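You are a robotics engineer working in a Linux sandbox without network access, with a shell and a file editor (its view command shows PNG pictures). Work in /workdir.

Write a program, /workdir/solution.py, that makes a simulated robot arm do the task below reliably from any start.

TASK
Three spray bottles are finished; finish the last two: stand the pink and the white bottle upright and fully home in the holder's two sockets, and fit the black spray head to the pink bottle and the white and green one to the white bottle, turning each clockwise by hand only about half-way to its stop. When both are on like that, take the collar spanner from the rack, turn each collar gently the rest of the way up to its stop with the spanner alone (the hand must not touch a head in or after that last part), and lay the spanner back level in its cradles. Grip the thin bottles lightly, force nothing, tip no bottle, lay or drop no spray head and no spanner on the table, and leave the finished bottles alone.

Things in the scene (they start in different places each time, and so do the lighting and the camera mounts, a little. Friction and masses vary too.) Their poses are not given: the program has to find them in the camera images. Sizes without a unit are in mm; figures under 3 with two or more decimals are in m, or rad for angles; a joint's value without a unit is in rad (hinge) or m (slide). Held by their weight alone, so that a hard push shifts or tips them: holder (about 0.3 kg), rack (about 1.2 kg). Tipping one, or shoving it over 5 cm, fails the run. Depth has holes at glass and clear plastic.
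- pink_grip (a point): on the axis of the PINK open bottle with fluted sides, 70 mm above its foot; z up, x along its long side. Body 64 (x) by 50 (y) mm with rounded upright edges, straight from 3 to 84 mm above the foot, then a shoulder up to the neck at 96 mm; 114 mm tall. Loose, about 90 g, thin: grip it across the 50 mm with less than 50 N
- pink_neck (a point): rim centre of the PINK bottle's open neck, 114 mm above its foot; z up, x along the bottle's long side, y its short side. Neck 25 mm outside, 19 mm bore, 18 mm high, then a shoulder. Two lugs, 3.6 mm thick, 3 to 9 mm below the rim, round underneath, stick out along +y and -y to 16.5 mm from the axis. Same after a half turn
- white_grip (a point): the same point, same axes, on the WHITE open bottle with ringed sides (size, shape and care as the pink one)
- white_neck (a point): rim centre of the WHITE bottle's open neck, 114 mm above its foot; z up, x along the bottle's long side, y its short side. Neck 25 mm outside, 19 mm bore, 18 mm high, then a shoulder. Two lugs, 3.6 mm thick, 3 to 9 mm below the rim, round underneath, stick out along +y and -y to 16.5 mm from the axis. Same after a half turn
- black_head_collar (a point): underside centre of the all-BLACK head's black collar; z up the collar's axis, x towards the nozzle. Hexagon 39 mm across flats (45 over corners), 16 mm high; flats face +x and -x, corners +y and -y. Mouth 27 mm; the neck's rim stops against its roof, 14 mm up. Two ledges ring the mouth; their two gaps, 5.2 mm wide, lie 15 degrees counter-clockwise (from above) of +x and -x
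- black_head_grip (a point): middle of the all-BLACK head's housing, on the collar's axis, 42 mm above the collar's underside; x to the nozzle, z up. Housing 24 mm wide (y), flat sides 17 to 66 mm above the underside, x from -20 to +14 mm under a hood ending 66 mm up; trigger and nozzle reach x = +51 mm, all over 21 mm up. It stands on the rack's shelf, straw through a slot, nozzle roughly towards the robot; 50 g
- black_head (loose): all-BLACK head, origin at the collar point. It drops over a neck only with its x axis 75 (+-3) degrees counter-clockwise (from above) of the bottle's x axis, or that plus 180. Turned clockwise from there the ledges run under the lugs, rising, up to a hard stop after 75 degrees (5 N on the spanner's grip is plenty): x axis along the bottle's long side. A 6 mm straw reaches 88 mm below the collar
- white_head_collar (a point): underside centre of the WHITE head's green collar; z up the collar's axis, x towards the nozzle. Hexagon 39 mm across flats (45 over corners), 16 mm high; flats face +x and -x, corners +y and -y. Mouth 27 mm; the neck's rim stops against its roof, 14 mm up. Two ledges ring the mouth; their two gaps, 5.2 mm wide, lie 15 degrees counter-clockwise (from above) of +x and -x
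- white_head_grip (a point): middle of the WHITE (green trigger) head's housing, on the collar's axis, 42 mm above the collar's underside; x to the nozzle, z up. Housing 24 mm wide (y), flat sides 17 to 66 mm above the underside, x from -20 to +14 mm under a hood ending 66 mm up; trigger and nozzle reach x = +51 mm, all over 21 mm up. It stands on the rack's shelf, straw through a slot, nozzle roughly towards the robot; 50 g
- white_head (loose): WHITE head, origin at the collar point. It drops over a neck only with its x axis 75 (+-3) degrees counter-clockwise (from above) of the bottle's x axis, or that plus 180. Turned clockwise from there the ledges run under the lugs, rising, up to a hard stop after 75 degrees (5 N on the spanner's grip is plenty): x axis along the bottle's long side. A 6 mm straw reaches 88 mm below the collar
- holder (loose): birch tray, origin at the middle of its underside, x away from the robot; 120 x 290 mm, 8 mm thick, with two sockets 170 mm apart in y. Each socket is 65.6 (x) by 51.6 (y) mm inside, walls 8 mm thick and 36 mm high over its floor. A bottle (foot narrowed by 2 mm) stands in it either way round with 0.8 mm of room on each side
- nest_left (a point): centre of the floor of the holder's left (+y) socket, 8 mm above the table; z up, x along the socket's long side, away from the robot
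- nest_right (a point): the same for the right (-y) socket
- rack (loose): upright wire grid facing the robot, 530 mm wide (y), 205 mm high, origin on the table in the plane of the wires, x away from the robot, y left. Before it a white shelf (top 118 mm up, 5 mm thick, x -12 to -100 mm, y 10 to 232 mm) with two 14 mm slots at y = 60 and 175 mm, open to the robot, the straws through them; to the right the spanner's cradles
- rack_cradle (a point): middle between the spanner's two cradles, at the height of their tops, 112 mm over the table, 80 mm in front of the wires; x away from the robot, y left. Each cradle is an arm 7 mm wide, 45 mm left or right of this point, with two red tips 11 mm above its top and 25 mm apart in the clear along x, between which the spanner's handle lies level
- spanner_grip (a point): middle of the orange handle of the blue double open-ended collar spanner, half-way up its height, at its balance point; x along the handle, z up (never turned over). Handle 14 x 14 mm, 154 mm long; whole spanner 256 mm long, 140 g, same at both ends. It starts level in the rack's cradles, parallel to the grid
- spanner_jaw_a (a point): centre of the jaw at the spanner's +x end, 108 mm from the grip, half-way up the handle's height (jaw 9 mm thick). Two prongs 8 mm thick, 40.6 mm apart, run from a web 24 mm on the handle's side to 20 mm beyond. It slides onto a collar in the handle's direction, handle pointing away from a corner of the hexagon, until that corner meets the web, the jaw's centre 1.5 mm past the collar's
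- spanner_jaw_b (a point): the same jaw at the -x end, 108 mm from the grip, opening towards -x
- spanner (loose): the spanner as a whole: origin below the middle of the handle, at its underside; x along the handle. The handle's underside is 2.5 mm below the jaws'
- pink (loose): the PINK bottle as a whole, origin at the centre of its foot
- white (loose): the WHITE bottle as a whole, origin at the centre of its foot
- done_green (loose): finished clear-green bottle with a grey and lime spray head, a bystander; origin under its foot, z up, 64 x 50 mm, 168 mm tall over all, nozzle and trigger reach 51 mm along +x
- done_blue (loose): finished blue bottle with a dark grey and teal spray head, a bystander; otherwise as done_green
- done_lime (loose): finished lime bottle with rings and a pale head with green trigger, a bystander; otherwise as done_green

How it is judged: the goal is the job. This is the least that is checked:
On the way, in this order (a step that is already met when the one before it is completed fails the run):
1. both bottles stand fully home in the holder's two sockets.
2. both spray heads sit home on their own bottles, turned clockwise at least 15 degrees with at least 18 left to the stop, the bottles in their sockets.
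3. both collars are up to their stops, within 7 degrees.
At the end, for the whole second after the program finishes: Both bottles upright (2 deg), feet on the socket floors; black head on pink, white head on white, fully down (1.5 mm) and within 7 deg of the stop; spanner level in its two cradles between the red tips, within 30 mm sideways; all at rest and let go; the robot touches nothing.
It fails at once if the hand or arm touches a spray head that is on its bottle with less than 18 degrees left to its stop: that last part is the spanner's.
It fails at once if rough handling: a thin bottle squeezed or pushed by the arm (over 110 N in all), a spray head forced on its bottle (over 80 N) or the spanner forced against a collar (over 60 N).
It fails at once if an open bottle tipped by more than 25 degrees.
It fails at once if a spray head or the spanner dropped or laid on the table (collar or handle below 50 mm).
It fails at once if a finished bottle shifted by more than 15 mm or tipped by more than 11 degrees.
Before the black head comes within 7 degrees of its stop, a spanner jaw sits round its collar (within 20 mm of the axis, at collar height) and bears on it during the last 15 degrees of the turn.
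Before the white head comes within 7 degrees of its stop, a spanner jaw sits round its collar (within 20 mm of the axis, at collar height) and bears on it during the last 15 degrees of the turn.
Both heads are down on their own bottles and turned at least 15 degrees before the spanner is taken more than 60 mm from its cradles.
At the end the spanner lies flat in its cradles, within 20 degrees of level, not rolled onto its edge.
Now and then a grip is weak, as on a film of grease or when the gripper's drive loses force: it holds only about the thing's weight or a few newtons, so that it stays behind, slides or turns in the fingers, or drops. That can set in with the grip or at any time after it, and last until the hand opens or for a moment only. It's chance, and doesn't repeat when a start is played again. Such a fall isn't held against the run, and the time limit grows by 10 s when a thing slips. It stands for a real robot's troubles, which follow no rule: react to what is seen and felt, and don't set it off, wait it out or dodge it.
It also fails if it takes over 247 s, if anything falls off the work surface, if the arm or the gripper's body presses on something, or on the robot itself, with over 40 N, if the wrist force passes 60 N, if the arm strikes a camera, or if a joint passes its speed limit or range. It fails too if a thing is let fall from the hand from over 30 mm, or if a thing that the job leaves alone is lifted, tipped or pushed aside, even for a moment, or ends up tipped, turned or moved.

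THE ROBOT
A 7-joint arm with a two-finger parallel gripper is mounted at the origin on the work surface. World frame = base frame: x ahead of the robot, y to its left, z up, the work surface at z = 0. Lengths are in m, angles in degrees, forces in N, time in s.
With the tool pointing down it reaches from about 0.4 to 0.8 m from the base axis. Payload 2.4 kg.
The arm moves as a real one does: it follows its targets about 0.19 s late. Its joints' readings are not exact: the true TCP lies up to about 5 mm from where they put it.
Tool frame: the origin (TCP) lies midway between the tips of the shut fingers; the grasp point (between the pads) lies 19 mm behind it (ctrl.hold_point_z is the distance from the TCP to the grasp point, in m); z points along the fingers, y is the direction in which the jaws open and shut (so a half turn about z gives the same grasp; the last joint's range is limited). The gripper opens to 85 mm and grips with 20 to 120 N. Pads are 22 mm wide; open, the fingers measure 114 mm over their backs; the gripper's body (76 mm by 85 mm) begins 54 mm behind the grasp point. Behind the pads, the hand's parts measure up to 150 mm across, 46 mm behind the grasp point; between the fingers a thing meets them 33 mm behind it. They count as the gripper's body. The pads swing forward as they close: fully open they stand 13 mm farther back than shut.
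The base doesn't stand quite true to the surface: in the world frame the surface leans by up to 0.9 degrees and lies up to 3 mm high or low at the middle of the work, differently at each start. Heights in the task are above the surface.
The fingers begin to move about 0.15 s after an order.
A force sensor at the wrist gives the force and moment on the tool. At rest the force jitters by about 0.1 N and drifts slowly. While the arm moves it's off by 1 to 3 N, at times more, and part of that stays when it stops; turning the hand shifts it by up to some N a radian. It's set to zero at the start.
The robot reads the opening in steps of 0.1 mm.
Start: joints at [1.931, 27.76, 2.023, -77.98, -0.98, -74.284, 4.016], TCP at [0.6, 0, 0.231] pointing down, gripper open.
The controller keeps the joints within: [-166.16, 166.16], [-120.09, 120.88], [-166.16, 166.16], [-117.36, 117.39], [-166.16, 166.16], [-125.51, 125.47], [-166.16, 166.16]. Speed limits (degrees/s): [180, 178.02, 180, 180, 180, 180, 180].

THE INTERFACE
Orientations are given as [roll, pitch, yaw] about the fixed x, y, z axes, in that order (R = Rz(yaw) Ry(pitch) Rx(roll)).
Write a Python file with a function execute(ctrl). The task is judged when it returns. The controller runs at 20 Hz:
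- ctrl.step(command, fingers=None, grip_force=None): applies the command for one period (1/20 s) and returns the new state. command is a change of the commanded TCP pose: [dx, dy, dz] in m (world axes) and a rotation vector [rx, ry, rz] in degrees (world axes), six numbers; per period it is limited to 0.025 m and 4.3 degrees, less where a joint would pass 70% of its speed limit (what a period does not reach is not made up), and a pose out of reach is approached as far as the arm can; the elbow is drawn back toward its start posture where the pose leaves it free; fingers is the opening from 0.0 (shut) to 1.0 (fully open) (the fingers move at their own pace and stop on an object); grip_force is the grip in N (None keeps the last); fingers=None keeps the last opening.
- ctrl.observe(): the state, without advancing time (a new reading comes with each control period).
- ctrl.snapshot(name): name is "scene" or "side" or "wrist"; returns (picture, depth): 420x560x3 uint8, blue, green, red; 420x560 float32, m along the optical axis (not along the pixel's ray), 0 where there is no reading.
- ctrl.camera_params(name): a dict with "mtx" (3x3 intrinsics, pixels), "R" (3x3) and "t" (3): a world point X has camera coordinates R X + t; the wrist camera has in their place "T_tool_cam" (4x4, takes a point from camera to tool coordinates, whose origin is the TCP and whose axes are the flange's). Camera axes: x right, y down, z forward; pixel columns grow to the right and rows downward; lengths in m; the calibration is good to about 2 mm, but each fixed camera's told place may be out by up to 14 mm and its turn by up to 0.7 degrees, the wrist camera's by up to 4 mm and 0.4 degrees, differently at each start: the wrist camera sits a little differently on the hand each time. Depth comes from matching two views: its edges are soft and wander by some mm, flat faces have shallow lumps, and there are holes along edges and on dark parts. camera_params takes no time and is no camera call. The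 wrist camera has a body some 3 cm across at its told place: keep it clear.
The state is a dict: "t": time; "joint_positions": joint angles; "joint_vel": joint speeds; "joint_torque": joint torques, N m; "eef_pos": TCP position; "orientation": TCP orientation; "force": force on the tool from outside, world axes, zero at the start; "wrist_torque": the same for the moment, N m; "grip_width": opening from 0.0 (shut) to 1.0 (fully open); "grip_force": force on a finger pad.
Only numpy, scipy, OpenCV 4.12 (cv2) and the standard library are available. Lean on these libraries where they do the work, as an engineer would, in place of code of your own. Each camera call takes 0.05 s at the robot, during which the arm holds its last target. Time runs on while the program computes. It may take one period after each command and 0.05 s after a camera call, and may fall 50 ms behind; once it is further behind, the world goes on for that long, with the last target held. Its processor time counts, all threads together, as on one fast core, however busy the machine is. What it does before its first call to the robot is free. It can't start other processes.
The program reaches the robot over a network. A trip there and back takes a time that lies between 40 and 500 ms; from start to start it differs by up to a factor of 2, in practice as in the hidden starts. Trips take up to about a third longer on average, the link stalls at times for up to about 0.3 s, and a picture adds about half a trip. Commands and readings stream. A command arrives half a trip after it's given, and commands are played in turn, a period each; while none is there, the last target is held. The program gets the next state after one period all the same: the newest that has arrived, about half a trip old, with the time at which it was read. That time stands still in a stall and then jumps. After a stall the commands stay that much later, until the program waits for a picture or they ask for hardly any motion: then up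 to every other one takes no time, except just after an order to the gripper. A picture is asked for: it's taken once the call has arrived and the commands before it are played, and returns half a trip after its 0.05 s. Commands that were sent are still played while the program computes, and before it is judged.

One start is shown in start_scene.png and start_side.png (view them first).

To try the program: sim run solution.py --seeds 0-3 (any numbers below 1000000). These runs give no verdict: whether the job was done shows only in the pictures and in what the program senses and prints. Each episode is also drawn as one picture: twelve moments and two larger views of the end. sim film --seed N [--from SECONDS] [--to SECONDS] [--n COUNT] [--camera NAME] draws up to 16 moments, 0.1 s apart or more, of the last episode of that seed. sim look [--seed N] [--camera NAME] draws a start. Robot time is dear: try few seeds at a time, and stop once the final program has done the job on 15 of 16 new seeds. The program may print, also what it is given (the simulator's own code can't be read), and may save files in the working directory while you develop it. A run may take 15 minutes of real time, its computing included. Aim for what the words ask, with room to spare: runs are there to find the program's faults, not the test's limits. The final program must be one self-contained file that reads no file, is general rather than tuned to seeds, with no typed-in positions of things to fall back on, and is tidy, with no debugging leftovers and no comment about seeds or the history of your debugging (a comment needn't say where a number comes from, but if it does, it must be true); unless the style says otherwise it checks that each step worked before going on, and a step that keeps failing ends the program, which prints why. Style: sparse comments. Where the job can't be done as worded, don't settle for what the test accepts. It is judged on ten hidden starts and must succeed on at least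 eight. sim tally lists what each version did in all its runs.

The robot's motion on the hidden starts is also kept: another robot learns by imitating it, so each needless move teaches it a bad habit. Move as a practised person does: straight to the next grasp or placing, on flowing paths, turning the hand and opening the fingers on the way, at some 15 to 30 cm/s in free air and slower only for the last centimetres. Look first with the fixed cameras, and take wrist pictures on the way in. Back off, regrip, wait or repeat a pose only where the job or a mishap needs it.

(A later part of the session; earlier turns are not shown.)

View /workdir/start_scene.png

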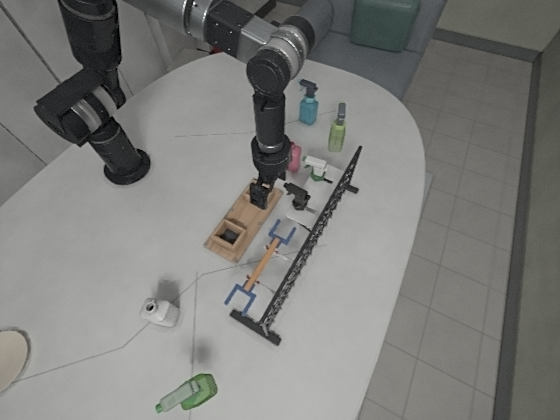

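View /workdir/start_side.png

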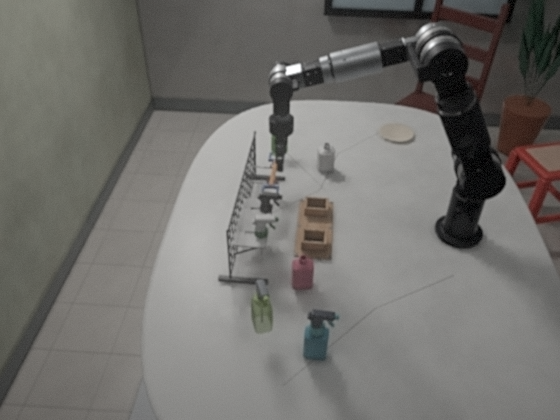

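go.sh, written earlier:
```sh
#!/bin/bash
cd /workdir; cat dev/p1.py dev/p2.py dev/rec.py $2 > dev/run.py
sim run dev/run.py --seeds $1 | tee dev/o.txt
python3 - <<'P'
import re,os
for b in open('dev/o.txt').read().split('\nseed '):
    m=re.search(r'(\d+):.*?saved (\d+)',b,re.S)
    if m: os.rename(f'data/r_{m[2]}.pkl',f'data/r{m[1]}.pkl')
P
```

```bash
cd /workdir && wc -l dev/p1.py dev/p2.py dev/rec.py && cat dev/p1.py
```

```bash
cd /workdir && sed -n 1,420p dev/p2.py
```

```bash
cd /workdir && sed -n 421,1000p dev/p2.py; cat dev/go.sh dev/rec.py dev/sum.py
```

```text
  422 dev/p1.py
  658 dev/p2.py
   24 dev/rec.py
 1104 total
"""Fit the last two spray bottles and tighten their collars with the spanner.

Lengths are in mm, angles in degrees. Poses are 4x4 matrices in a frame levelled on the table.
"""
from collections import deque, namedtuple

import cv2
import numpy as np
from scipy import ndimage
from scipy.spatial.transform import Rotation

cv2.setNumThreads(1)


class Failure(Exception):
    """The job cannot go on."""


class Mishap(Exception):
    """A step went wrong, with the hand left open, and can be tried again."""


# ---------------------------------------------------------------- poses

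def frame(rotation, position):
    pose = np.eye(4)
    pose[:3, :3], pose[:3, 3] = rotation, position
    return pose


def twist(vector):
    vector = np.asarray(vector, float)
    return frame(cv2.Rodrigues(np.radians(vector[3:]))[0], vector[:3])


def shift(x=0.0, y=0.0, z=0.0, yaw=0.0):
    return twist([x, y, z, 0, 0, yaw])


def inv(pose):
    return frame(pose[:3, :3].T, -pose[:3, :3].T @ pose[:3, 3])


def apply(pose, points):
    return points @ pose[:3, :3].T + pose[:3, 3]


def turn_of(rotation):
    return Rotation.from_matrix(rotation).as_rotvec(degrees=True)


def offset(origin, pose):
    relative = inv(origin) @ pose
    return np.r_[relative[:3, 3], turn_of(relative[:3, :3])]


def wrap(angle, period=360.0):
    return (angle + period / 2) % period - period / 2


def yaw_of(pose):
    return np.degrees(np.arctan2(pose[1, 0], pose[0, 0]))


def tilt_of(pose):
    return np.degrees(np.arccos(np.clip(pose[2, 2], -1, 1)))


def upright(pose):
    return shift(*pose[:3, 3], yaw_of(pose))


def raised(pose, height):
    return shift(z=height) @ pose


def at_height(pose, z):
    return raised(pose, z - pose[2, 3])


def facing(pose, yaw):
    """The pose, or its half turn, whichever points nearer to yaw."""
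    return pose if abs(wrap(yaw_of(pose) - yaw)) <= 90 else pose @ shift(yaw=180)


# ---------------------------------------------------------------- shapes

def block(p, centre, half, radius=0.0):
    q = np.abs(p - centre) - half + radius
    return np.linalg.norm(np.maximum(q, 0), axis=1) + np.minimum(q.max(axis=1), 0) - radius


def extrude(outline, along, low, high):
    end = np.maximum(low - along, along - high)
    return np.hypot(np.maximum(outline, 0), np.maximum(end, 0)) + np.minimum(np.maximum(outline, end), 0)


def bottle_distance(p):
    z, radius = p[:, 2], np.hypot(p[:, 0], p[:, 1])
    wall = block(p[:, :2], 0, (32, 25), 12.5)
    out = np.clip((radius - 12.5) / np.maximum(radius - 12.5 - wall, 1), 0, 1)
    body = extrude(wall, z, 0, 96 - 7.5 * out - 4.5 * out ** 4)
    return np.minimum(body, extrude(np.abs(radius - 11) - 1.5, z, 90, 114))


def head_distance(p):
    x, y, z = p.T
    hexagon = np.maximum(np.abs(x), 0.5 * np.abs(x) + 0.866 * np.abs(y)) - 19.5
    return np.min([extrude(hexagon, z, 0, 16),
                   block(p, (-1.5, 0, 32), (15.5, 12, 22), 5),
                   block(p, (11, 0, 59), (29, 11.5, 8.5), 3.5),
                   block(p, (-20, 0, 49), (6.5, 10.5, 7), 3.5),
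                   extrude(np.hypot(y, z - 59) - 7, x, 38, 51),
                   extrude(np.hypot(x, y) - 3, z, -88, 0)], axis=0)


def holder_distance(p):
    walls = np.abs(np.maximum(np.abs(p[:, 0]) - 36.8, np.abs(np.abs(p[:, 1]) - 85) - 29.8)) - 4
    return np.minimum(block(p, (0, 0, 4), (60, 145, 4)), extrude(walls, p[:, 2], 4, 44))


def spanner_distance(p):
    p = np.abs(p)
    return np.min([block(p, 0, (77, 7, 7)), block(p, (64, 0, 0), (10, 12, 4.5)),
                   block(p, (79, 0, 0), (5, 28.3, 4.5)), block(p, (105, 24.3, 0), (22, 4, 4.5))], axis=0)


def corners(centre, half):
    return np.array([(x, y, z) for x in (-1, 1) for y in (-1, 1) for z in (-1, 1)]) * half + centre


def ring(radius, z, count, start=0.0):
    angle = np.radians(start + np.arange(count) * 360 / count)
    return np.c_[radius * np.cos(angle), radius * np.sin(angle), np.full(count, z)]


# distance: signed distance to the surface; box: centre and half size of the region whose depth points count;
# outlines: convex parts whose silhouette is matched; covers: parts that only hide outlines;
# channel: weights of blue, green and red under which the inside of an outline is darker.
Shape = namedtuple("Shape", "distance box outlines covers channel", defaults=((), (), None))

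BOTTLE = Shape(bottle_distance, ((0, 0, 66), (44, 38, 58)))
NECK = Shape(bottle_distance, ((0, 0, 81), (40, 33, 39)), [ring(9.5, 113.6, 24)], (), (0.2, 0.5, 0.3))
HEAD = Shape(head_distance, ((11, 0, 39.5), (47, 30, 37)))
HOLDER = Shape(holder_distance, ((0, 0, 27), (58, 143, 23)),
               [corners((0, 0, 4.3), (59.75, 144.9, 0.6))],
               [corners((0, side, 26), (40.8, 33.8, 18)) for side in (-85, 85)]
               + [corners((x, y, 8), (6, 6, 0.1)) for x in (-54, 54) for y in (-138, 0, 138)], (1, 0, -1))
SPANNER = Shape(spanner_distance, ((0, 0, 5.5), (135, 36, 10.5)))

# Straight edges of one finger of the open gripper in the tool frame, the brighter side to their left.
FINGER_EDGES = np.array([
    [-5.13, 42.59, -13.37, 6.08, 42.62, -13.22], [-10.72, 42.75, -34.76, -10.87, 42.84, -18.29],
    [17.88, 20.73, -83.68, 17.61, 27.98, -75.02], [6.98, 60.38, -54.55, 7.22, 65.02, -56.72],
    [10.07, 9.40, -72.07, 9.74, 14.35, -71.69], [11.62, 73.94, -67.09, 11.65, 72.60, -77.72],
    [11.48, 43.68, -21.62, 11.16, 43.96, -47.80], [10.50, 44.91, -49.55, 10.63, 48.00, -49.71],
    [11.57, 49.06, -48.08, 11.49, 49.15, -31.27]]).reshape(-1, 2, 3)
OUTER_FINGER_EDGES = 6


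# ---------------------------------------------------------------- vision

def project(matrix, points):
    return points[:, :2] / points[:, 2:] * matrix[0, 0] + matrix[:2, 2]


def match_edges(image, matrix, pose, points, pixels, normals, reach):
    """Search along the normals for the steepest rise; return pose rows and misfits, in pixels."""
    steps = np.arange(-reach - 1, reach + 1.1, 0.5)
    line = (pixels[:, None] + steps[:, None] * normals[:, None]).astype(np.float32)
    profile = cv2.remap(image, line[..., 0], line[..., 1], cv2.INTER_LINEAR, borderMode=cv2.BORDER_REPLICATE)
    slope = profile[:, 2:] - profile[:, :-2]
    peak = slope[:, 1:-1].argmax(axis=1) + 1
    before, top, after = (slope[np.arange(len(peak)), peak + k] for k in (-1, 0, 1))
    misfit = steps[peak + 1] + 0.25 * (before - after) / np.minimum(before - 2 * top + after, -1e-6)
    found = (top > 5) & (top >= before) & (top >= after)
    along = np.c_[normals * matrix[0, 0], -np.sum(normals * (pixels - matrix[:2, 2]), axis=1)]
    along = (along / apply(pose, points)[:, 2:]) @ pose[:3, :3]
    return pose_rows(points, along)[found], misfit[found]


def pose_rows(points, directions):
    return np.c_[directions, np.radians(np.cross(points, directions))]


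def robust(rows, misfit, gate, sigma):
    weight = np.maximum(1 - (misfit / gate) ** 2, 0) / sigma
    return np.c_[rows, misfit] * weight[:, None]


def improve(pose, prior, slack, *equations):
    system = np.vstack([*equations, np.c_[np.eye(6), offset(pose, prior)] / np.array(slack)[:, None]])
    return pose @ twist(np.linalg.lstsq(system[:, :6], system[:, 6], rcond=None)[0])


def calibrate(picture, matrix, mount):
    """Find the wrist camera's true mount from the outline of the open fingers."""
    grey = cv2.GaussianBlur(cv2.cvtColor(picture, cv2.COLOR_BGR2GRAY).astype(np.float32), (0, 0), 0.7)
    pivot = frame(np.eye(3), mount[:3, 3])
    pose = prior = inv(mount) @ pivot
    for reach in (18, 12, 6, 3, 2, 2):
        edges = FINGER_EDGES[:OUTER_FINGER_EDGES] if reach > 4 else FINGER_EDGES
        edges = np.concatenate([edges, edges[:, ::-1] * (1, -1, 1)]) - pivot[:3, 3]
        points = np.linspace(edges[:, 0], edges[:, 1], 8, axis=1).reshape(-1, 3)
        pixels = project(matrix, apply(pose, points))
        ahead = project(matrix, apply(pose, points + 0.01 * np.repeat(edges[:, 1] - edges[:, 0], 8, 0))) - pixels
        normals = ahead[:, ::-1] * (1, -1) / np.linalg.norm(ahead, axis=1)[:, None]
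        shown = np.all((pixels > 2) & (pixels < np.array(grey.shape[::-1]) - 3), axis=1)
        rows, misfit = match_edges(grey, matrix, pose, points[shown], pixels[shown], normals[shown], reach)
        for gate in (2 * reach, reach, reach / 2):
            better = improve(pose, prior, (2, 2, 2, 0.2, 0.2, 0.2), robust(rows, misfit, gate, 0.15 * reach))
            pose, misfit = better, misfit - rows @ offset(pose, better)
    if np.sum(np.abs(misfit) < 0.5) < 70:
        raise Failure("the fingers are not where the wrist camera should see them")
    return pivot @ inv(pose)


class View:
    """One picture with its depth points, taken from a known pose."""

    def __init__(self, picture, depth, matrix, pose):
        self.picture, self.matrix, self.pose, self.tool = picture, matrix, pose, None
        self.depth = depth * np.float32(1000)
        height, width = depth.shape
        u, v = np.arange(width, dtype=np.float32), np.arange(height, dtype=np.float32)[:, None]
        rays = cv2.merge([(u - np.float32(matrix[0, 2])) * self.depth,
                          (v - np.float32(matrix[1, 2])) * self.depth, self.depth])
        self.points = cv2.transform(rays, pose[:3] / (matrix[0, 0], matrix[1, 1], 1, 1))
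        self.nearest = cv2.erode(np.where(depth > 0, self.depth, np.float32(1e4)), None)
        step = cv2.dilate(self.depth, None) - self.nearest
        self.good = (depth > 0) & (step < 2.5 + self.depth * np.float32(12 / matrix[0, 0]))

    def mask_hand(self, tool, opening):
        self.tool = tool
        x, y, z = cv2.split(cv2.transform(self.points, inv(tool)[:3]))
        self.good &= ~((z < -69) | ((z < 2) & (np.abs(x) < 14 + 6 * (z < -50)) & (np.abs(y) > opening / 2 - 1.5)))

    def inside(self, pose, box, limit=1500):
        pixels = apply(inv(self.pose) @ pose, corners(*box))
        pixels = project(self.matrix, np.c_[pixels[:, :2], np.maximum(pixels[:, 2], 20)]).clip(0).astype(int)
        window = np.s_[pixels[:, 1].min():pixels[:, 1].max(), pixels[:, 0].min():pixels[:, 0].max()]
        points = self.points[window][self.good[window]]
        points = points[::len(points) // (10 * limit) + 1]
        points = points[np.all(np.abs(apply(inv(pose), points) - box[0]) < box[1], axis=1)]
        return points[::len(points) // limit + 1].astype(float)

    def blobs(self, mask, least):
        """Points and colours of the connected parts of the mask, largest first."""
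        mask = (mask & self.good).astype(np.uint8)
        solid = cv2.morphologyEx(cv2.morphologyEx(mask, cv2.MORPH_CLOSE, None), cv2.MORPH_OPEN, None)
        _, labels, stats, _ = cv2.connectedComponentsWithStats(solid)
        for label in 1 + np.argsort(-stats[1:, cv2.CC_STAT_AREA]):
            x, y, w, h, area = stats[label]
            window = np.s_[y:y + h, x:x + w]
            part = (labels[window] == label) & (mask[window] > 0)
            if part.sum() >= least:
                yield self.points[window][part].astype(float), self.picture[window][part].astype(float)

    def silhouette(self, shape, pose):
        """Unhidden samples of the shape's outline: model points, pixels and outward normals."""
        hulls = []
        for part in (*shape.outlines, *shape.covers):
            pixels = project(self.matrix, apply(pose, part)).astype(np.float32)
            order = cv2.convexHull(pixels, returnPoints=False)[:, 0]
            side = np.roll(pixels[order], -1, axis=0) - pixels[order]
            length = np.maximum(np.linalg.norm(side, axis=1), 1e-6)
            hulls.append((part[order], pixels[order], side[:, ::-1] * (1, -1) / length[:, None], length))
        samples = []
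        for index, (vertices, _, normals, length) in enumerate(hulls[:len(shape.outlines)]):
            count = np.clip(np.ceil(length / 4 - 0.25), 0, 40).astype(int)
            edge = np.repeat(np.arange(len(count)), count)
            share = (np.arange(len(edge)) - np.repeat(np.cumsum(count) - count, count) + 1) / (count[edge] + 1)
            points = vertices[edge] + share[:, None] * (np.roll(vertices, -1, axis=0) - vertices)[edge]
            samples.append(np.c_[points, normals[edge], np.full(len(edge), index)])
        points, normals, owner = np.split(np.vstack(samples), [3, 5], axis=1)
        seen = apply(pose, points)
        pixels = project(self.matrix, seen)
        keep = np.all((pixels > 4) & (pixels < np.array(self.depth.shape[::-1]) - 5), axis=1)
        for index, (_, polygon, outward, _) in enumerate(hulls):
            clearance = (pixels @ outward.T - np.sum(polygon * outward, axis=1)).max(axis=1)
            keep &= (owner[:, 0] == index) | (clearance > 2.5)
        for step in (-3, 0, 3):
            u, v = np.where(keep[:, None], pixels + step * normals, 0).round().astype(int).T
            keep &= self.nearest[v, u] > seen[:, 2] - 22
        return points[keep], pixels[keep], normals[keep]

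    def fit(self, shape, pose, slack, gates=(10, 6, 4, 3, 2.5, 2.5), reach=(4, 3, 2)):
        """Refine a pose on depth and, in the last rounds, on edges; also return the share that fits."""
        prior = pose
        if shape.outlines:
            picture = cv2.transform(self.picture.astype(np.float32), np.array([shape.channel], float))
            picture = cv2.GaussianBlur(picture, (0, 0), 0.7)
        for left, gate in zip(range(len(gates), 0, -1), gates):
            if left in (len(gates), 3):
                cloud = self.inside(pose, shape.box)
            if len(cloud) < 40:
                return prior, 0.0
            local = apply(inv(pose), cloud)
            probes = np.vstack([local, local + (0.2, 0, 0), local + (0, 0.2, 0), local + (0, 0, 0.2)])
            values = shape.distance(probes).reshape(4, -1)
            normals = (values[1:] - values[0]).T / 0.2
            size = np.maximum(np.linalg.norm(normals, axis=1), 0.5)
            normals, misfit = normals / size[:, None], values[0] / size
            front = np.sum(normals * ((inv(pose) @ self.pose)[:3, 3] - local), axis=1) > 0
            front |= gate > 5
            equations = [robust(pose_rows(local, normals)[front], misfit[front], gate, np.sqrt(len(cloud) / 300))]
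            if shape.outlines and left <= len(reach):
                relative = inv(self.pose) @ pose
                samples = self.silhouette(shape, relative)
                if len(samples[0]):
                    found = match_edges(picture, self.matrix, relative, *samples, reach[-left])
                    equations.append(robust(*found, reach[-left] + 0.5, 0.5))
            pose = improve(pose, prior, slack, *equations)
        return pose, float(np.mean(np.abs(misfit) < 2))

    def search(self, shape, guesses, slack):
        """Fit from whichever guess lies on the most depth points."""
        extent = np.vstack([apply(guess, corners(*shape.box)) for guess in guesses])
        low, high = np.maximum(extent.min(axis=0), (-np.inf, -np.inf, 4)), extent.max(axis=0)
        cloud = self.inside(np.eye(4), ((low + high) / 2, (high - low) / 2), 700)
        gaps = np.abs(shape.distance(np.vstack([apply(inv(guess), cloud) for guess in guesses])))
        best = np.minimum(gaps, 5).reshape(len(guesses), -1).sum(axis=1).argmin()
        return self.fit(shape, guesses[best], slack, (12, 10, 8, 6, 4, 3, 2.5, 2.5), (6, 4, 3, 2))


STANDING = (10, 10, 3, 0.05, 0.05, 15)
LOOSE = (10, 10, 10, 10, 10, 15)


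def table_frame(view):
    """The frame that is levelled on the table, in the view's own world."""
    points = view.points[::6, ::6][view.good[::6, ::6]].astype(float)
    points = points[(np.abs(points[:, 2]) < 45) & (np.hypot(points[:, 0], points[:, 1]) < 900)]
    design, plane = np.c_[points[:, :2], np.ones(len(points))], np.array([0, 0, np.median(points[:, 2])])
    for gate in (20, 10, 5, 3, 2, 2):
        near = np.abs(design @ plane - points[:, 2]) < gate * np.median(view.depth[view.good][::50]) ** 0.5 / 18
        plane = np.linalg.lstsq(design[near], points[near, 2], rcond=None)[0]
    return twist([0, 0, plane[2], np.degrees(plane[1]), -np.degrees(plane[0]), 0])


def rectangle(points):
    """Pose (x along the long side) and size of the smallest rectangle round the points."""
    centre, size, angle = cv2.minAreaRect(points[:, :2].astype(np.float32))
    return shift(*centre, yaw=wrap(angle + 90 * (size[0] < size[1]), 180)), max(size), min(size)


def find_holder(view):
    blue, green, red = cv2.split(view.picture.astype(np.int16))
    for points, _ in view.blobs((red - blue > 18) & (green > blue) & (view.points[..., 2] < 55), 1500):
        guess = facing(rectangle(points)[0] @ shift(yaw=90), 0)
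        pose, share = view.search(HOLDER, [guess @ shift(x, y) for x in (-4, 0, 4) for y in range(-36, 37, 4)], STANDING)
        if share > 0.9:
            return pose
    raise Failure("the holder was not found")


def spot_bottles(views, rack):
    """Rough places of the free-standing things as tall and wide as an open bottle, likeliest first."""
    spots = []
    for view in views:
        mask = view.good & (view.points[..., 2] > 60) & (view.points[..., 2] < 215)
        points, area = view.points[mask], (view.depth[mask] / view.matrix[0, 0]) ** 2
        x, y, z = apply(inv(rack), points).T
        free = (np.abs(np.hypot(*points.T[:2]) - 600) < 280) & ((np.abs(x - 40) > 85) | (np.abs(y - 130) > 290))
        points, area, z = points[free, :2], area[free], points[free, 2]
        density = np.histogram2d(*points.T, 180, [(-900, 900)] * 2, weights=area * (z < 125))[0]
        density = ndimage.gaussian_filter(density, 1.5)
        for cell in np.argwhere((density == ndimage.maximum_filter(density, 9)) & (density > 10)):
            near = np.linalg.norm(points - (cell * 10 - 895), axis=1) < 52
            if np.sum(near & (z > 82)) > 25 and np.sum(near & (z > 140)) < 8:
                place, support = points[near & (z > 82)].mean(axis=0), area[near & (z < 95)].sum()
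                same = [spot for spot in spots if np.linalg.norm(spot[0] - place) < 65]
                if same:
                    same[0][:] = (2 * same[0][0] + place) / 3, same[0][1] + support
                else:
                    spots.append([place, support])
    return [place for place, _ in sorted(spots, key=lambda spot: -spot[1])]


def find_bottle(view, place):
    """Pose and colour of the upright open bottle nearest to the place."""
    z = view.points[..., 2]
    near = np.hypot(view.points[..., 0] - place[0], view.points[..., 1] - place[1]) < 95
    for points, colours in view.blobs(near & (z > 78) & (z < 125), 400):
        guess, length, width = rectangle(points)
        if 50 < length < 80 and 38 < width < 70:
            pose, share = view.fit(BOTTLE, guess, STANDING)
            if share > 0.75:
                return pose, "pink" if np.mean(colours[:, 2] - colours[:, 1]) > 20 else "white"
    return None, None


def find_heads(view):
    """Rough poses of the heads standing on the shelf, by the colour of the bottle each belongs to."""
    heads = {}
    for points, colours in view.blobs(np.abs(view.points[..., 2] - 184) < 6, 400):
        guess, length, width = rectangle(points)
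        if 52 < length < 80 and 17 < width < 32:
            guess = at_height(facing(guess, 180), 118) @ shift(x=18.7 - length / 2)
            heads["pink" if np.median(colours) < 105 else "white"] = guess
    return heads


def find_spanner(view, holder):
    blue, green, red = cv2.split(view.picture.astype(np.float32))
    handle = view.points[view.good & (red - blue > 0.24 * red + 8) & (green - blue > 0.08 * red + 4)]
    handle = handle[::len(handle) // 2000 + 1]
    handle = handle[holder_distance(apply(inv(holder), handle)) > 4]
    if len(handle) < 150:
        return None
    handle = handle[np.linalg.norm(handle - np.median(handle, axis=0), axis=1) < 110]
    along, centre = cv2.fitLine(handle, cv2.DIST_HUBER, 0, 0.01, 0.01).reshape(2, 3)
    line = shift(*centre, np.degrees(np.arctan2(along[1], along[0]))) @ twist([0, 0, 0, 0, -np.degrees(np.arcsin(along[2])), 0])
    jaws = apply(inv(line), view.points[view.good & (blue - red > 25) & (blue - green > 15)])
    jaws = jaws[np.all(np.abs(jaws) < (200, 35, 35), axis=1)]
    if len(jaws) < 100:
        return None
    jaws = jaws[::len(jaws) // 200 + 1]
    guesses = [twist([slide, 0, -6, roll, 0, 0]) for slide in range(-48, 49, 6) for roll in (0, -20, 20)]
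    costs = [np.minimum(np.abs(spanner_distance(apply(inv(guess), jaws))), 8).mean() for guess in guesses]
    pose, share = view.fit(SPANNER, line @ guesses[np.argmin(costs)], LOOSE)
    return pose if share > 0.6 else None
```

```text


# ---------------------------------------------------------------- motion

PERIOD = 0.05
STROKE = 85.4
FAST, BRISK, SLOW, CREEP = 260, 130, 45, 16
TURN_RATE = 72
DOWN = twist([0, 0, 0, 180, 0, 0])
LEVER = np.array([1, 1, 1, 2, 2, 2.0])
TRIM_GAIN = np.array([0.06, 0.06, 0.02, 0.04, 0.04, 0.04])


def change(start, end):
    return np.r_[end[:3, 3] - start[:3, 3], turn_of(end[:3, :3] @ start[:3, :3].T)]


def changed(pose, vector):
    return frame(twist(vector)[:3, :3] @ pose[:3, :3], pose[:3, 3] + vector[:3])


def between(start, end, share):
    return changed(start, share * change(start, end))


def arch(start, end, clear, top, shares=(0.25, 0.8)):
    """Legs that rise straight up to `clear`, then swing over to the end, no lower than `top`."""
    legs = [(at_height(start, clear), FAST)] if start[2, 3] < clear else []
    for share in shares:
        via = between(start, end, share)
        legs.append((at_height(via, max(top, via[2, 3])), FAST))
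    return [*legs, (end, FAST)]


class Arm:
    """Smooth moves, guarded moves and pictures, in the levelled frame."""

    def __init__(self, ctrl):
        self.ctrl = ctrl
        self.level = np.eye(4)
        self.states = deque([ctrl.observe()], 5)
        self.order, self.least_grip = {}, 0.0
        self.trim, self.tare = np.zeros(6), np.zeros(6)
        camera = ctrl.camera_params("wrist")
        self.matrix, mount = camera["mtx"], np.asarray(camera["T_tool_cam"])
        picture, depth = ctrl.snapshot("wrist")
        self.mount = calibrate(picture, self.matrix, frame(mount[:3, :3], mount[:3, 3] * 1000))
        self.level = table_frame(View(picture, depth, self.matrix, self.pose @ self.mount))
        self.first_view = self.wrist_view(picture, depth, self.pose)
        self.goal = self.sent = self.pose
        self.trail = deque([self.goal], 16)

    @property
    def pose(self):
        state = self.states[-1]
        rotation = Rotation.from_euler("xyz", state["orientation"], degrees=True).as_matrix()
        return inv(self.level) @ frame(rotation, np.asarray(state["eef_pos"]) * 1000)

    @property
    def opening(self):
        return self.states[-1]["grip_width"] * STROKE

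    def load(self, count=2):
        """Force and moment on the tool since the last taring."""
        recent = list(self.states)[-count:]
        return np.mean([np.r_[state["force"], state["wrist_torque"]] for state in recent], axis=0) - self.tare

    def zero_load(self):
        self.tare = self.tare + self.load(3)

    def set_fingers(self, opening, grip=None):
        self.order = {"fingers": opening / STROKE, "grip_force": grip}

    def stray(self):
        """From the arm to the nearest point of the path lately commanded, and that path's length."""
        here, trail = self.pose, np.array(self.trail)
        path = np.c_[trail[:, :3, 3] - here[:3, 3], turn_of(trail[:, :3, :3] @ here[:3, :3].T)] * LEVER
        legs = np.diff(path, axis=0)
        share = np.clip(-np.sum(path[:-1] * legs, axis=1) / (np.sum(legs ** 2, axis=1) + 1e-9), 0, 1)
        nearest = path[:-1] + share[:, None] * legs
        return nearest[np.linalg.norm(nearest, axis=1).argmin()] / LEVER, np.linalg.norm(legs, axis=1).sum()

    def step(self, goal, free=True):
        """One period towards the goal. In free, slow motion the arm's tracking error is trimmed out."""
        self.goal = goal
        self.trail.append(goal)
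        stray, length = self.stray()
        if free and length < 70 and np.linalg.norm(self.load()[:3]) < 3.5:
            self.trim = np.clip(self.trim + TRIM_GAIN * np.clip(stray, -1.5, 1.5), -8, 8)
        move = change(self.sent, changed(goal, self.trim))
        move /= max(1, np.linalg.norm(move[:3]) / 20, np.linalg.norm(move[3:]) / 4.2)
        self.sent = changed(self.sent, move)
        command = np.r_[self.level[:3, :3] @ move[:3] / 1000, self.level[:3, :3] @ move[3:]]
        self.states.append(self.ctrl.step(command, **self.order))
        self.least_grip = min(self.least_grip, self.states[-1]["grip_force"])
        self.order = {}

    def move(self, *legs, about=np.eye(4), rate=TURN_RATE, stop=None, touch=None, free=True, bear=None):
        """Take the tool-fixed frame `about` through (pose, speed) legs with rounded corners.

        Returns False after braking if `stop` trips, or after drawing back if `touch` does.
        With `bear`, gives way upward so as to press down with about that force.
        """
        start = self.goal @ about
        knots = np.array([np.zeros(6)] + [change(start, pose) for pose, _ in legs])
        lengths, turns = np.linalg.norm(np.diff(knots, axis=0).reshape(-1, 2, 3), axis=2).T
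        times = np.cumsum([0, *np.maximum(lengths / [speed for _, speed in legs], turns / rate)])
        window = np.hanning(9)[1:-1]
        clock = np.arange(-5, times[-1] / PERIOD + 7) * PERIOD
        path = [np.convolve(np.interp(clock, times, column), window / window.sum(), "valid") for column in knots.T]
        lift = 0.0
        for point in np.transpose(path):
            if bear is not None:
                lift = np.clip(lift + 0.008 * (self.load()[2] - bear), -0.3, 1.5)
            self.step(raised(changed(start, point), lift) @ inv(about), free)
            if touch is not None and touch():
                return self.draw_back()
            if stop is not None and stop():
                return self.brake()
        return True

    def brake(self):
        pace = change(self.trail[-2], self.goal)
        for share in (0.6, 0.3, 0.1):
            self.step(changed(self.goal, share * pace), False)
        return False

    def draw_back(self):
        """Call back the motion still under way, to just short of where the arm was last read."""
        ahead = change(self.pose, self.goal)
        target = changed(self.pose, -ahead * min(1, 1 / np.linalg.norm(ahead * LEVER)))
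        while np.linalg.norm(change(self.sent, changed(target, self.trim))) > 0.01:
            self.step(target, False)
        return False

    def settle(self, within, limit=1.0, touch=None, free=True):
        for _ in range(round(limit / PERIOD)):
            if np.linalg.norm(change(self.pose, self.goal) * LEVER) < within:
                break
            self.step(self.goal, free)
            if touch is not None and touch():
                return self.draw_back()
        return True

    def press(self, *legs, touch, **options):
        """A guarded move that keeps watch until the arm has caught up."""
        return self.move(*legs, touch=touch, **options) and self.settle(0.9, 0.6, touch, False)

    def work_fingers(self, opening, grip=None):
        """Open or close, and wait until the fingers are nearly there or have stopped on something."""
        before = self.opening
        self.set_fingers(opening, grip)
        for _ in range(30):
            self.step(self.goal, False)
            last, now = self.states[-2], self.states[-1]
            still = now["t"] > last["t"] + 0.02 and abs(now["grip_width"] - last["grip_width"]) * STROKE < 0.3
            if abs(self.opening - opening) < 6 or (still and abs(self.opening - before) > 2):
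                break

    def wrist_view(self, picture, depth, tool):
        view = View(picture, depth, self.matrix, tool @ self.mount)
        view.mask_hand(tool, self.opening)
        return view

    def look(self, within=1.3, free=True):
        self.settle(within, free=free)
        before, asked = self.pose, self.states[-1]["t"]
        picture, depth = self.ctrl.snapshot("wrist")
        self.states.append(self.ctrl.observe())
        elapsed = max(self.states[-1]["t"] - asked, 0.15)
        return self.wrist_view(picture, depth, between(before, self.pose, 1 - 0.06 / elapsed))

    def survey(self, name):
        camera = self.ctrl.camera_params(name)
        pose = inv(frame(camera["R"], np.asarray(camera["t"]) * 1000))
        picture, depth = self.ctrl.snapshot(name)
        level = table_frame(View(picture, depth, camera["mtx"], pose))
        return View(picture, depth, camera["mtx"], inv(level) @ pose)


# ---------------------------------------------------------------- the job

# pose: the tool in the thing's frame; width: where the fingers should stop; opening: on the way in and out.
Grasp = namedtuple("Grasp", "name shape pose width opening force")
BOTTLE_GRASP = Grasp("bottle", BOTTLE, shift(z=58) @ DOWN, 49.6, 72, 24)
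HEAD_GRASP = Grasp("spray head", HEAD, shift(x=-1, z=23, yaw=180) @ DOWN, 23.6, 46, 28)
SPANNER_GRASP = Grasp("spanner", SPANNER, shift(z=-16) @ DOWN, 13.0, 36, 60)

LEFT, RIGHT = 1, -1
COLLAR_HOME = 100.3
ENTRY_ANGLE = 75
HAND_TURN = {LEFT: 41, RIGHT: 38}  # the left one a little more, to keep the spanner's grip within reach
SLOT_PITCH = 115
JAW, STANDOFF = 108, 40
OVER_HEADS = 206
TRIES = 4
IN_HAND = (6, 0.15, 6, 0.1, 6, 0.1)


def say(arm, *a):
    print("%6.1f" % arm.states[-1]["t"], *[np.round(x, 2) if isinstance(x, (np.ndarray, float)) else x for x in a])


def d(T):
    return np.r_[T[:3, 3], turn_of((inv(upright(T)) @ T)[:3, :3])[:2], yaw_of(T)]


def persist(step, *arguments):
    for _ in range(TRIES):
        try:
            return step(*arguments)
        except Mishap as mishap:
            reason = mishap
            print("Mishap:", reason)
    raise Failure(f"{reason}, after {TRIES} tries")


class Hand:
    """Gripping, carrying and setting down, with a watch on the grip."""

    def __init__(self, arm):
        self.arm = arm
        self.grasp = self.held = self.seat = self.source = self.gripped = None

    @property
    def thing(self):
        return self.arm.goal @ self.held

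    def take(self, grasp, pose, above=None, tool=None):
        """Grip the thing, coming down on it from the tool height `above`."""
        arm, tool = self.arm, pose @ grasp.pose if tool is None else tool
        self.grasp, self.held, self.source, self.seat = grasp, inv(tool) @ pose, pose, inv(pose) @ tool
        arm.set_fingers(grasp.opening)
        arm.zero_load()
        legs = [] if above is None else [(at_height(tool, above), FAST), (raised(tool, 10), 220)]
        if not arm.move(*legs, (tool, BRISK), touch=lambda: arm.load()[2] > 12):
            raise Mishap(f"the fingers met something on the way to the {grasp.name}")
        arm.settle(4)
        arm.work_fingers(0, grasp.force)
        self.gripped, arm.least_grip = arm.opening, np.inf
        say(arm, " grip", arm.opening, arm.states[-1]["grip_force"])
        if abs(arm.opening - grasp.width) > 2.5:
            self.give_up("was missed")

    def release(self):
        self.arm.work_fingers(self.grasp.opening)

    def give_up(self, reason):
        self.release()
        raise Mishap(f"the {self.grasp.name} {reason}")

    def slipped(self):
        return abs(self.arm.opening - self.gripped) > 2.5

    def weak(self):
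        return all(state["grip_force"] < 0.65 * self.grasp.force for state in list(self.arm.states)[-2:])

    def faltered(self):
        """Whether the grip has been weak since the thing was last measured."""
        return self.arm.least_grip < 0.65 * self.grasp.force

    def insecure(self):
        moved = offset(self.seat, inv(self.held))
        return self.weak() or np.linalg.norm(moved[:3]) > 8 or np.linalg.norm(moved[3:]) > 6

    def measure(self, view):
        """Find the thing in the fingers afresh and return its pose."""
        arm, shape, expected = self.arm, self.grasp.shape, view.tool @ self.held
        pose, share = view.fit(shape, expected, IN_HAND)
        if arm.opening > 6 and (share < 0.8 or self.slipped() or np.abs(offset(expected, pose)).max() > 3):
            guesses = [view.tool @ twist([0, 0, -19, 0, pitch, 0]) @ shift(z=19 + slide) @ inv(self.seat)
                       for slide in range(-14, 50, 7) for pitch in range(-42, 43, 7)]
            pose, share = max((pose, share), view.search(shape, guesses, (8, 1, 8, 1, 8, 2)), key=lambda fit: fit[1])
        say(self.arm, " in hand", offset(expected, pose), share, self.arm.states[-1]["force"], self.arm.states[-1]["grip_force"], self.arm.opening)
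        pads = np.array([(x, 0, z) for x in (-10, 0, 10) for z in range(-36, 1, 4)])
        if arm.opening < 6 or share < 0.6 or shape.distance(apply(inv(pose) @ view.tool, pads)).min() > 10:
            self.give_up("slipped out of the fingers")
        self.held, self.gripped, arm.least_grip = inv(view.tool) @ pose, arm.opening, np.inf
        return pose

    def carry(self, *legs):
        """Carry the thing through the legs; return a picture taken at their end, the thing measured in it.

        If the grip gives just after the lift, the thing is put back and gripped anew.
        """
        arm, route = self.arm, [(self.thing, BRISK), *legs]

        def near_source(reach):
            return self.source is not None and np.linalg.norm(change(arm.pose @ self.held, self.source)[:2]) < reach

        for _ in range(TRIES):
            if arm.move(*legs, about=self.held, stop=lambda: self.slipped() or (self.weak() and near_source(12))):
                view = arm.look()
                self.measure(view)
                self.source = None
                return view
            if arm.opening < 6:
                self.give_up("slipped out of the fingers")
            planned = self.thing
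            self.measure(arm.look(4))
            if near_source(70) and self.insecure():
                say(arm, "Mishap regrip")
                self.set_down(self.source)
                self.regrip(self.source)
                legs = route[1:]
            else:
                gaps = [np.linalg.norm(change(planned, pose)[:3]) for pose, _ in route]
                detours = [gaps[k] + gaps[k + 1] - np.linalg.norm(change(route[k][0], route[k + 1][0])[:3])
                           for k in range(len(route) - 1)]
                legs = [(planned, BRISK), *route[np.argmin(detours) + 1:]]
        raise Failure(f"the {self.grasp.name} keeps slipping")

    def set_down(self, pose):
        arm = self.arm
        arm.zero_load()
        above = at_height(pose, max(self.thing[2, 3], pose[2, 3] + 8))
        arm.press((above, BRISK), (raised(pose, 20), BRISK), (raised(pose, 6), SLOW), (pose, CREEP), about=self.held,
                  touch=lambda: arm.load()[2] > 4)

    def regrip(self, pose):
        self.release()
        self.take(self.grasp, pose, tool=pose @ self.seat)


class Job:
    def __init__(self, ctrl):
        self.arm = arm = Arm(ctrl)
        self.hand = Hand(arm)
        view = arm.first_view
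        self.holder, self.racked = find_holder(view), find_heads(view)
        spanner = find_spanner(view, self.holder)
        if spanner is None or not self.racked:
            raise Failure("the spanner and a spray head were not found on the rack")
        self.cradle = upright(facing(spanner, -90))
        self.rack = self.cradle @ shift(yaw=90)
        if len(self.racked) == 1:
            (colour, head), = self.racked.items()
            _, y, z = offset(self.rack, head)[:3]
            other = self.rack @ shift(0, y + (SLOT_PITCH if y < 255 else -SLOT_PITCH), z, 180)
            self.racked["white" if colour == "pink" else "pink"] = other
        self.spots = spot_bottles([arm.survey("scene"), arm.survey("side")], self.rack)[:2]
        if len(self.spots) < 2:
            raise Failure("two open bottles were not found")
        self.colours, self.bottles, self.heads, self.tight = {}, {}, {}, set()
        self.checked = False
        say(arm, "holder", d(self.holder), np.round(self.spots).tolist(), list(self.racked))

    def run(self):
        self.spots.sort(key=lambda place: place[1])
        for side in (RIGHT, LEFT):
            persist(self.stand_bottle, side)
            self.spots.pop(0)
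        if len(set(self.colours.values())) < 2:
            raise Failure("the two bottles could not be told apart")
        for _ in range(2):
            waiting = [side for side in self.colours if side not in self.heads]
            persist(self.fit_head, min(waiting, key=lambda side: self.racked[self.colours[side]][1, 3]))
        persist(self.use_spanner)

    def track_holder(self, view):
        slack = (3, 3, 2, 0.1, 0.1, 1.5)
        pose, share = view.fit(HOLDER, self.holder, slack, (8, 5, 3, 2.5, 2.5), (6, 4, 3, 2))
        if share < 0.93 or np.abs(offset(self.holder, pose)).max() > 2.5:
            nearby = [pose @ shift(x, y) for x in range(-15, 16, 5) for y in range(-15, 16, 5)]
            pose, share = view.search(HOLDER, nearby, slack)
        say(self.arm, " holder moved", offset(self.holder, pose), share)
        if share > 0.8:
            moved = pose @ inv(self.holder)
            self.holder = pose
            for poses in (self.bottles, self.heads):
                poses.update({side: moved @ poses[side] for side in poses})

    def socket(self, side):
        return self.holder @ shift(0, 85 * side, 8)

    # -- bottles

    def is_home(self, bottle, side):
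        x, y, z = offset(self.socket(side), bottle)[:3]
        return max(abs(x), abs(y)) < 4 and abs(z) < 2 and tilt_of(bottle) < 2

    def stand_bottle(self, side):
        arm, hand = self.arm, self.hand
        arm.set_fingers(BOTTLE_GRASP.opening)
        top, shares = (212, (0.55,)) if arm.goal[2, 3] > 200 else (165, (0.2,))
        arm.move(*arch(arm.goal, shift(*self.spots[0], 175) @ DOWN, 135, top, shares))
        bottle, colour = find_bottle(arm.look(2.5), self.spots[0])
        if bottle is None:
            raise Failure("no upright open bottle is where one should be")
        say(arm, colour, d(bottle))
        bottle = facing(bottle, 0)
        if not self.is_home(bottle, side):
            try:
                hand.take(BOTTLE_GRASP, bottle, bottle[2, 3] + 128)
                bottle = self.insert_bottle(side, hand.carry(*arch(bottle, raised(self.socket(side), 58), 66, 76, (0.15, 0.8))))
            except Mishap:
                self.spots[0] = arm.pose[:2, 3]
                raise
        self.colours[side], self.bottles[side] = colour, bottle

    def insert_bottle(self, side, view):
        arm, hand = self.arm, self.hand
        for _ in range(TRIES):
            self.track_holder(view)
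            home = self.socket(side)
            arm.zero_load()
            ok = arm.press((raised(home, 43), 65), (raised(home, 29), 20), (raised(home, 5), 70), (raised(home, -0.2), CREEP),
                      about=hand.held, touch=lambda: arm.load()[2] > 5)
            bottle = hand.measure(arm.look(free=False))
            say(arm, " seated", ok, offset(home, bottle), arm.load())
            if 2 <= offset(home, bottle)[2] < 24:
                hand.set_down(home)
                bottle = hand.measure(arm.look(free=False))
                if not self.is_home(bottle, side):
                    hand.give_up("did not go right down in its socket")
            if self.is_home(bottle, side):
                hand.release()
                return bottle
            view = hand.carry((at_height(bottle, 56), SLOW), (raised(home, 52), SLOW))
        raise Failure("a bottle does not go into its socket")
```

```text

    # -- heads

    def angle_left(self, head):
        return wrap(yaw_of(head) - yaw_of(self.holder) - 45, 180) + 45

    def is_down(self, head, side):
        x, y, z = offset(self.socket(side), head)[:3]
        return np.hypot(x, y) < 5 and abs(z - COLLAR_HOME) < 2 and tilt_of(head) < 5

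    def fit_head(self, side):
        arm, hand, colour = self.arm, self.hand, self.colours[side]
        guess = self.racked[colour]
        hover = at_height(upright(guess) @ HEAD_GRASP.pose, 222)
        arm.move(*arch(arm.goal, hover, 135 if hand.grasp is BOTTLE_GRASP else 188, 208, (0.4,)))
        view = arm.look(2.5)
        self.racked.update(find_heads(view))
        on_rack = np.linalg.norm(change(self.socket(side), self.racked[colour])[:2]) > 30
        head, share = view.fit(HEAD, self.racked[colour], STANDING if on_rack else LOOSE)
        say(arm, colour, "head", d(head), share)
        if share < 0.7:
            raise Failure(f"the {colour} bottle's spray head is not where it should be")
        self.racked[colour] = head
        if not (self.is_down(head, side) and self.angle_left(head) < 50):
            hand.take(HEAD_GRASP, head, 195)
            if not self.is_down(head, side):
                self.insert_head(side, hand.carry(*self.head_route(head, side, on_rack)))
            head = self.turn_head(side)
        self.heads[side] = head

    def over_neck(self, side, height):
        return facing(self.bottles[side], 180) @ shift(z=COLLAR_HOME + height, yaw=ENTRY_ANGLE)

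    def head_route(self, head, side, on_rack):
        hover = self.over_neck(side, 135)
        if not on_rack:
            return [(head @ shift(z=30), SLOW), (raised(upright(head), 105), BRISK), (hover, BRISK)]
        out = shift(*(-42 * self.rack[:3, 0])) @ head
        return [(raised(head, 48), 200), (raised(out, 100), FAST), (at_height(between(out, hover, 0.4), 248), FAST), (hover, FAST)]

    def insert_head(self, side, view):
        arm, hand = self.arm, self.hand
        for nudge in (0, 0, 2.5, -2.5):
            self.track_holder(view)
            neck, share = view.fit(NECK, self.bottles[side], (2, 2, 0.1, 0.15, 0.15, 0.7), (5, 3, 3, 2.5, 2.5), (3, 2, 2))
            say(arm, " neck", offset(self.bottles[side], neck), share, offset(self.socket(side), facing(neck, 0)))
            if share < 0.7 or not self.is_home(neck, side):
                raise Failure("a bottle is no longer home in its socket")
            self.bottles[side] = neck
            self.racked[self.colours[side]] = home = self.over_neck(side, 0) @ shift(yaw=nudge)
            arm.zero_load()
            ok = arm.press((raised(home, 112), BRISK), (raised(home, 34), 170), (raised(home, 21), SLOW), (home, CREEP),
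                      about=hand.held, touch=lambda: arm.load()[2] > 4 or hand.slipped())
            say(arm, " down", ok, offset(home, arm.pose @ hand.held), arm.load())
            if offset(home, arm.pose @ hand.held)[2] < 1.6:
                return
            head = hand.measure(arm.look(free=False))
            if hand.weak() and offset(home, head)[2] < 16:
                hand.give_up("was not held firmly")
            view = hand.carry((raised(head, 12), SLOW), (raised(home, 125), 170))
        raise Failure("a spray head does not go down over its neck")

    def turn_head(self, side):
        arm, hand = self.arm, self.hand
        turn = ENTRY_ANGLE - HAND_TURN[side] - self.angle_left(hand.thing)
        arm.move((hand.thing @ shift(yaw=turn), SLOW), about=hand.held, rate=45, free=False, bear=2,
                 touch=lambda: abs(arm.load()[5]) > 0.2)
        self.racked[self.colours[side]] = hand.thing
        self.racked[self.colours[side]] = head = hand.measure(arm.look(2.5, False))
        say(arm, " turned", offset(self.socket(side), head), arm.load())
        if not self.is_down(head, side) or self.angle_left(head) > 50:
            hand.give_up("did not go down and turn")
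        hand.release()
        return head

    # -- spanner

    def track_head(self, view, side):
        """Measure a fitted head again; True if it was seen well."""
        guess = self.heads[side]
        pose, share = view.fit(HEAD, guess, (3, 3, 1.5, 0.3, 0.3, 12))
        if share < 0.9:
            pose, share = view.search(HEAD, [guess @ shift(yaw=yaw) for yaw in range(-40, 41, 8)], (3, 3, 1.5, 0.3, 0.3, 12))
        say(self.arm, " head", side, offset(self.heads[side], pose), share, len(view.inside(pose, HEAD.box, 9999)), "left", self.angle_left(pose))
        if share < 0.8 or len(view.inside(pose, HEAD.box)) < 500:
            return False
        self.heads[side] = pose
        if abs(self.angle_left(pose)) < 4.5:
            self.tight.add(side)
        else:
            self.tight.discard(side)
        return True

    def on_collar(self, side):
        """The spanner with a jaw round the collar and its handle pointing away from the other bottle."""
        return facing(self.heads[side] @ shift(z=8, yaw=90), -70) @ shift(x=-side * JAW)

    def is_cradled(self, spanner):
        x, y, z, _, _, yaw = offset(self.cradle, facing(spanner, -90))
        return abs(x) < 12 and abs(y) < 7 and abs(z) < 2.5 and abs(yaw) < 6 and tilt_of(spanner) < 4

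    def take_spanner(self):
        arm = self.arm
        hover = at_height(self.cradle @ shift(-30, -55) @ SPANNER_GRASP.pose, 205)
        arm.move(*arch(arm.goal, hover, 188, 200, (0.2,)))
        view = arm.look()
        spanner, share = view.fit(SPANNER, self.cradle, STANDING)
        say(arm, "spanner", offset(self.cradle, spanner), share)
        if share < 0.7:
            raise Failure("the spanner is not in its cradles")
        self.track_holder(view)
        self.track_head(view, RIGHT)
        self.hand.take(SPANNER_GRASP, spanner, 150)

    def cross(self, legs, end):
        """Follow the legs off a collar, then carry the spanner over the heads to the end."""
        hand = self.hand
        if legs and hand.faltered():
            hand.carry(*legs)
            legs = []
        return hand.carry(*legs, *arch(legs[-1][0] if legs else hand.thing, end, OVER_HEADS - 6, OVER_HEADS + 4, (0.12,)))

    def approach_collar(self, side, legs):
        hand, ready = self.hand, self.on_collar(side) @ shift(x=-side * STANDOFF)
        if side == LEFT:
            view = self.cross(legs, at_height(ready @ shift(88, -55), OVER_HEADS))
            self.track_holder(view)
            self.track_head(view, side)
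        elif hand.source is not None:
            hand.carry(*arch(hand.thing, raised(ready, 28), 152, 158, (0.2, 0.75)))
        else:
            self.cross(legs, at_height(ready, OVER_HEADS))

    def turn_collar(self, side):
        """Slide a jaw onto the collar and turn it to its stop; return the legs that lead off it."""
        arm, hand = self.arm, self.hand
        head, on = self.heads[side], self.on_collar(side)
        ready = on @ shift(x=-side * STANDOFF)

        def blocked():
            return np.linalg.norm(arm.load()[:3]) > 5 or hand.slipped()

        arm.zero_load()
        ok = arm.press((at_height(ready, min(hand.thing[2, 3], 192)), FAST), (raised(ready, 8), 200), (ready, BRISK),
                       (on @ shift(x=-side * 22), 30), (on, 36), about=hand.held, touch=blocked)
        say(arm, " on", ok, arm.load())
        if not ok:
            return [(at_height(ready, hand.thing[2, 3]), SLOW)]
        axis, left = hand.held @ inv(on) @ head, self.angle_left(head)
        ok = arm.press((head @ shift(yaw=-left), SLOW), (head @ shift(yaw=-left - 8), SLOW), about=axis, rate=(24, 8),
                  touch=lambda: blocked() or arm.load()[5] > 0.25)
        say(arm, " turned", ok, left, offset(head, arm.pose @ axis), arm.load())
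        self.heads[side] = head @ shift(yaw=-left)
        self.tight.add(side)
        on = arm.goal @ axis @ shift(yaw=4) @ inv(axis) @ hand.held
        return [(on, 25), (on @ shift(x=-side * 30), 70), (raised(on @ shift(x=-side * 46), 12), BRISK)]

    def lower_spanner(self):
        arm, cradle = self.arm, self.cradle
        arm.zero_load()
        ok = arm.press((raised(cradle, 55), FAST), (raised(cradle, 24), 200), (raised(cradle, 6), 55), (raised(cradle, 0.3), CREEP),
                  about=self.hand.held, touch=lambda: arm.load()[2] > 5)
        say(arm, " laid", ok, arm.load())

    def retrieve_spanner(self):
        """Find a spanner that got away and, unless it lies in its cradles, put it there."""
        arm, hand = self.arm, self.hand
        arm.move((at_height(upright(arm.goal) @ DOWN, 290), FAST))
        spanner = find_spanner(arm.look(), self.holder)
        if spanner is None:
            spanner = find_spanner(arm.survey("scene"), self.holder)
        if spanner is None:
            raise Failure("the spanner is lost")
        if self.is_cradled(spanner):
            return
        arm.move((at_height(upright(facing(spanner, -70)) @ DOWN, 230), FAST))
        view = arm.look()
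        self.track_holder(view)
        spanner = find_spanner(view, self.holder)
        if spanner is None or abs(spanner[2, 1]) > 0.45:
            raise Failure("the spanner lies where it cannot be gripped")
        spanner = facing(spanner, -70)
        say(arm, " retrieve", d(spanner))
        tool = spanner @ SPANNER_GRASP.pose
        beside = view.inside(upright(spanner), ((0, 0, 0), (14, 32, 60)))
        beside = beside[np.abs(apply(inv(spanner), beside)[:, 1]) > 13]
        floor = np.percentile(beside[:, 2], 90) if len(beside) else 0
        hand.take(SPANNER_GRASP, spanner, 190, tool @ shift(z=min(0, tool[2, 3] - floor - 3)))
        hand.carry((raised(spanner, 40), SLOW), *arch(raised(spanner, 40), at_height(self.cradle, OVER_HEADS), 230, 230))
        self.lower_spanner()
        hand.release()

    def tighten(self):
        hand, legs = self.hand, []
        self.take_spanner()
        for _ in range(3 * TRIES):
            side = next((side for side in (RIGHT, LEFT) if side not in self.tight), None)
            if side is not None:
                self.approach_collar(side, legs)
                legs = []
                if hand.insecure():
                    say(self.arm, "Mishap spanner regrip")
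                    self.cross([], at_height(self.cradle, OVER_HEADS))
                    self.lower_spanner()
                    hand.regrip(self.cradle)
                    continue
                legs = self.turn_collar(side)
                if side in self.tight:
                    continue
            view = self.cross(legs, self.holder @ shift(85, 20, 235, -90))
            legs = []
            self.track_holder(view)
            self.tight = {side for side in (RIGHT, LEFT) if self.track_head(view, side)} & self.tight
            if len(self.tight) == 2:
                self.checked = True
                self.lower_spanner()
                hand.release()
                return
        raise Failure("a collar does not come up to its stop")

    def use_spanner(self):
        arm = self.arm
        if self.hand.grasp is SPANNER_GRASP:
            self.retrieve_spanner()
        if not self.checked:
            self.tighten()
        arm.move((raised(arm.goal, 60), FAST))
        spanner, share = arm.look(4).fit(SPANNER, self.cradle, LOOSE)
        say(arm, "end", offset(self.cradle, spanner), share)
        if share < 0.7 or not self.is_cradled(spanner):
            raise Mishap("the spanner does not lie level in its cradles")


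def execute(ctrl):
    try:
        Job(ctrl).run()
    except Failure as failure:
        print("Stopped:", failure)
#!/bin/bash
cd /workdir; cat dev/p1.py dev/p2.py dev/rec.py $2 > dev/run.py
sim run dev/run.py --seeds $1 | tee dev/o.txt
python3 - <<'P'
import re,os
for b in open('dev/o.txt').read().split('\nseed '):
    m=re.search(r'(\d+):.*?saved (\d+)',b,re.S)
    if m: os.rename(f'data/r_{m[2]}.pkl',f'data/r{m[1]}.pkl')
P


import pickle, traceback
_execute = execute
class _Rec:
    def __init__(s, c): s.c=c; s.log=[]; s.shots=[]; s.hold_point_z=c.hold_point_z; s.marks=[]; s.f=None
    def step(s, command, fingers=None, grip_force=None):
        st=s.c.step(command, fingers=fingers, grip_force=grip_force)
        a=_arms[-1]; s.log.append((a.goal, a.sent, st, fingers)); return st
    def observe(s): return s.c.observe()
    def camera_params(s, n): return s.c.camera_params(n)
    def snapshot(s, n):
        im,dp=s.c.snapshot(n); e=(n,(im,dp,s.c.camera_params(n),s.c.observe()))
        if s.f is None: k=int(im.sum()); s.f=open('data/r_%d.pkl'%k,'wb'); print('saved',k)
        a=_arms[-1]; pickle.dump((e,s.log,a.level,getattr(a,'mount',None)),s.f); s.f.flush(); s.log=[]; return im,dp
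_arms=[]
_init=Arm.__init__
def _i(self,c): _arms.append(self); _init(self,c)
Arm.__init__=_i
def execute(ctrl):
    r=_Rec(ctrl); np.set_printoptions(suppress=True,linewidth=200)
    try: _execute(r)
    except Exception: print(traceback.format_exc())
    r.snapshot('scene')
import re
for b in ('\n'+open('/workdir/dev/o.txt').read()).split('\nseed ')[1:]:
    L=b.split('\n')
    if 'drawn' in L[0]: continue
    print('seed',L[0],L[1].split(':',2)[-1] if len(L)>1 else '')
    for l in L[2:]:
        v=re.search(r'in hand \[(.*?)\]',l)
        big=v and max(abs(float(x)) for x in v[1].split())>1.8
        if big or re.search('Mishap|Stopped|False|Error|File|end |Trace',l) or (' head ' in l and 'left' in l and float(l.split()[-1])<15): print(l)
```

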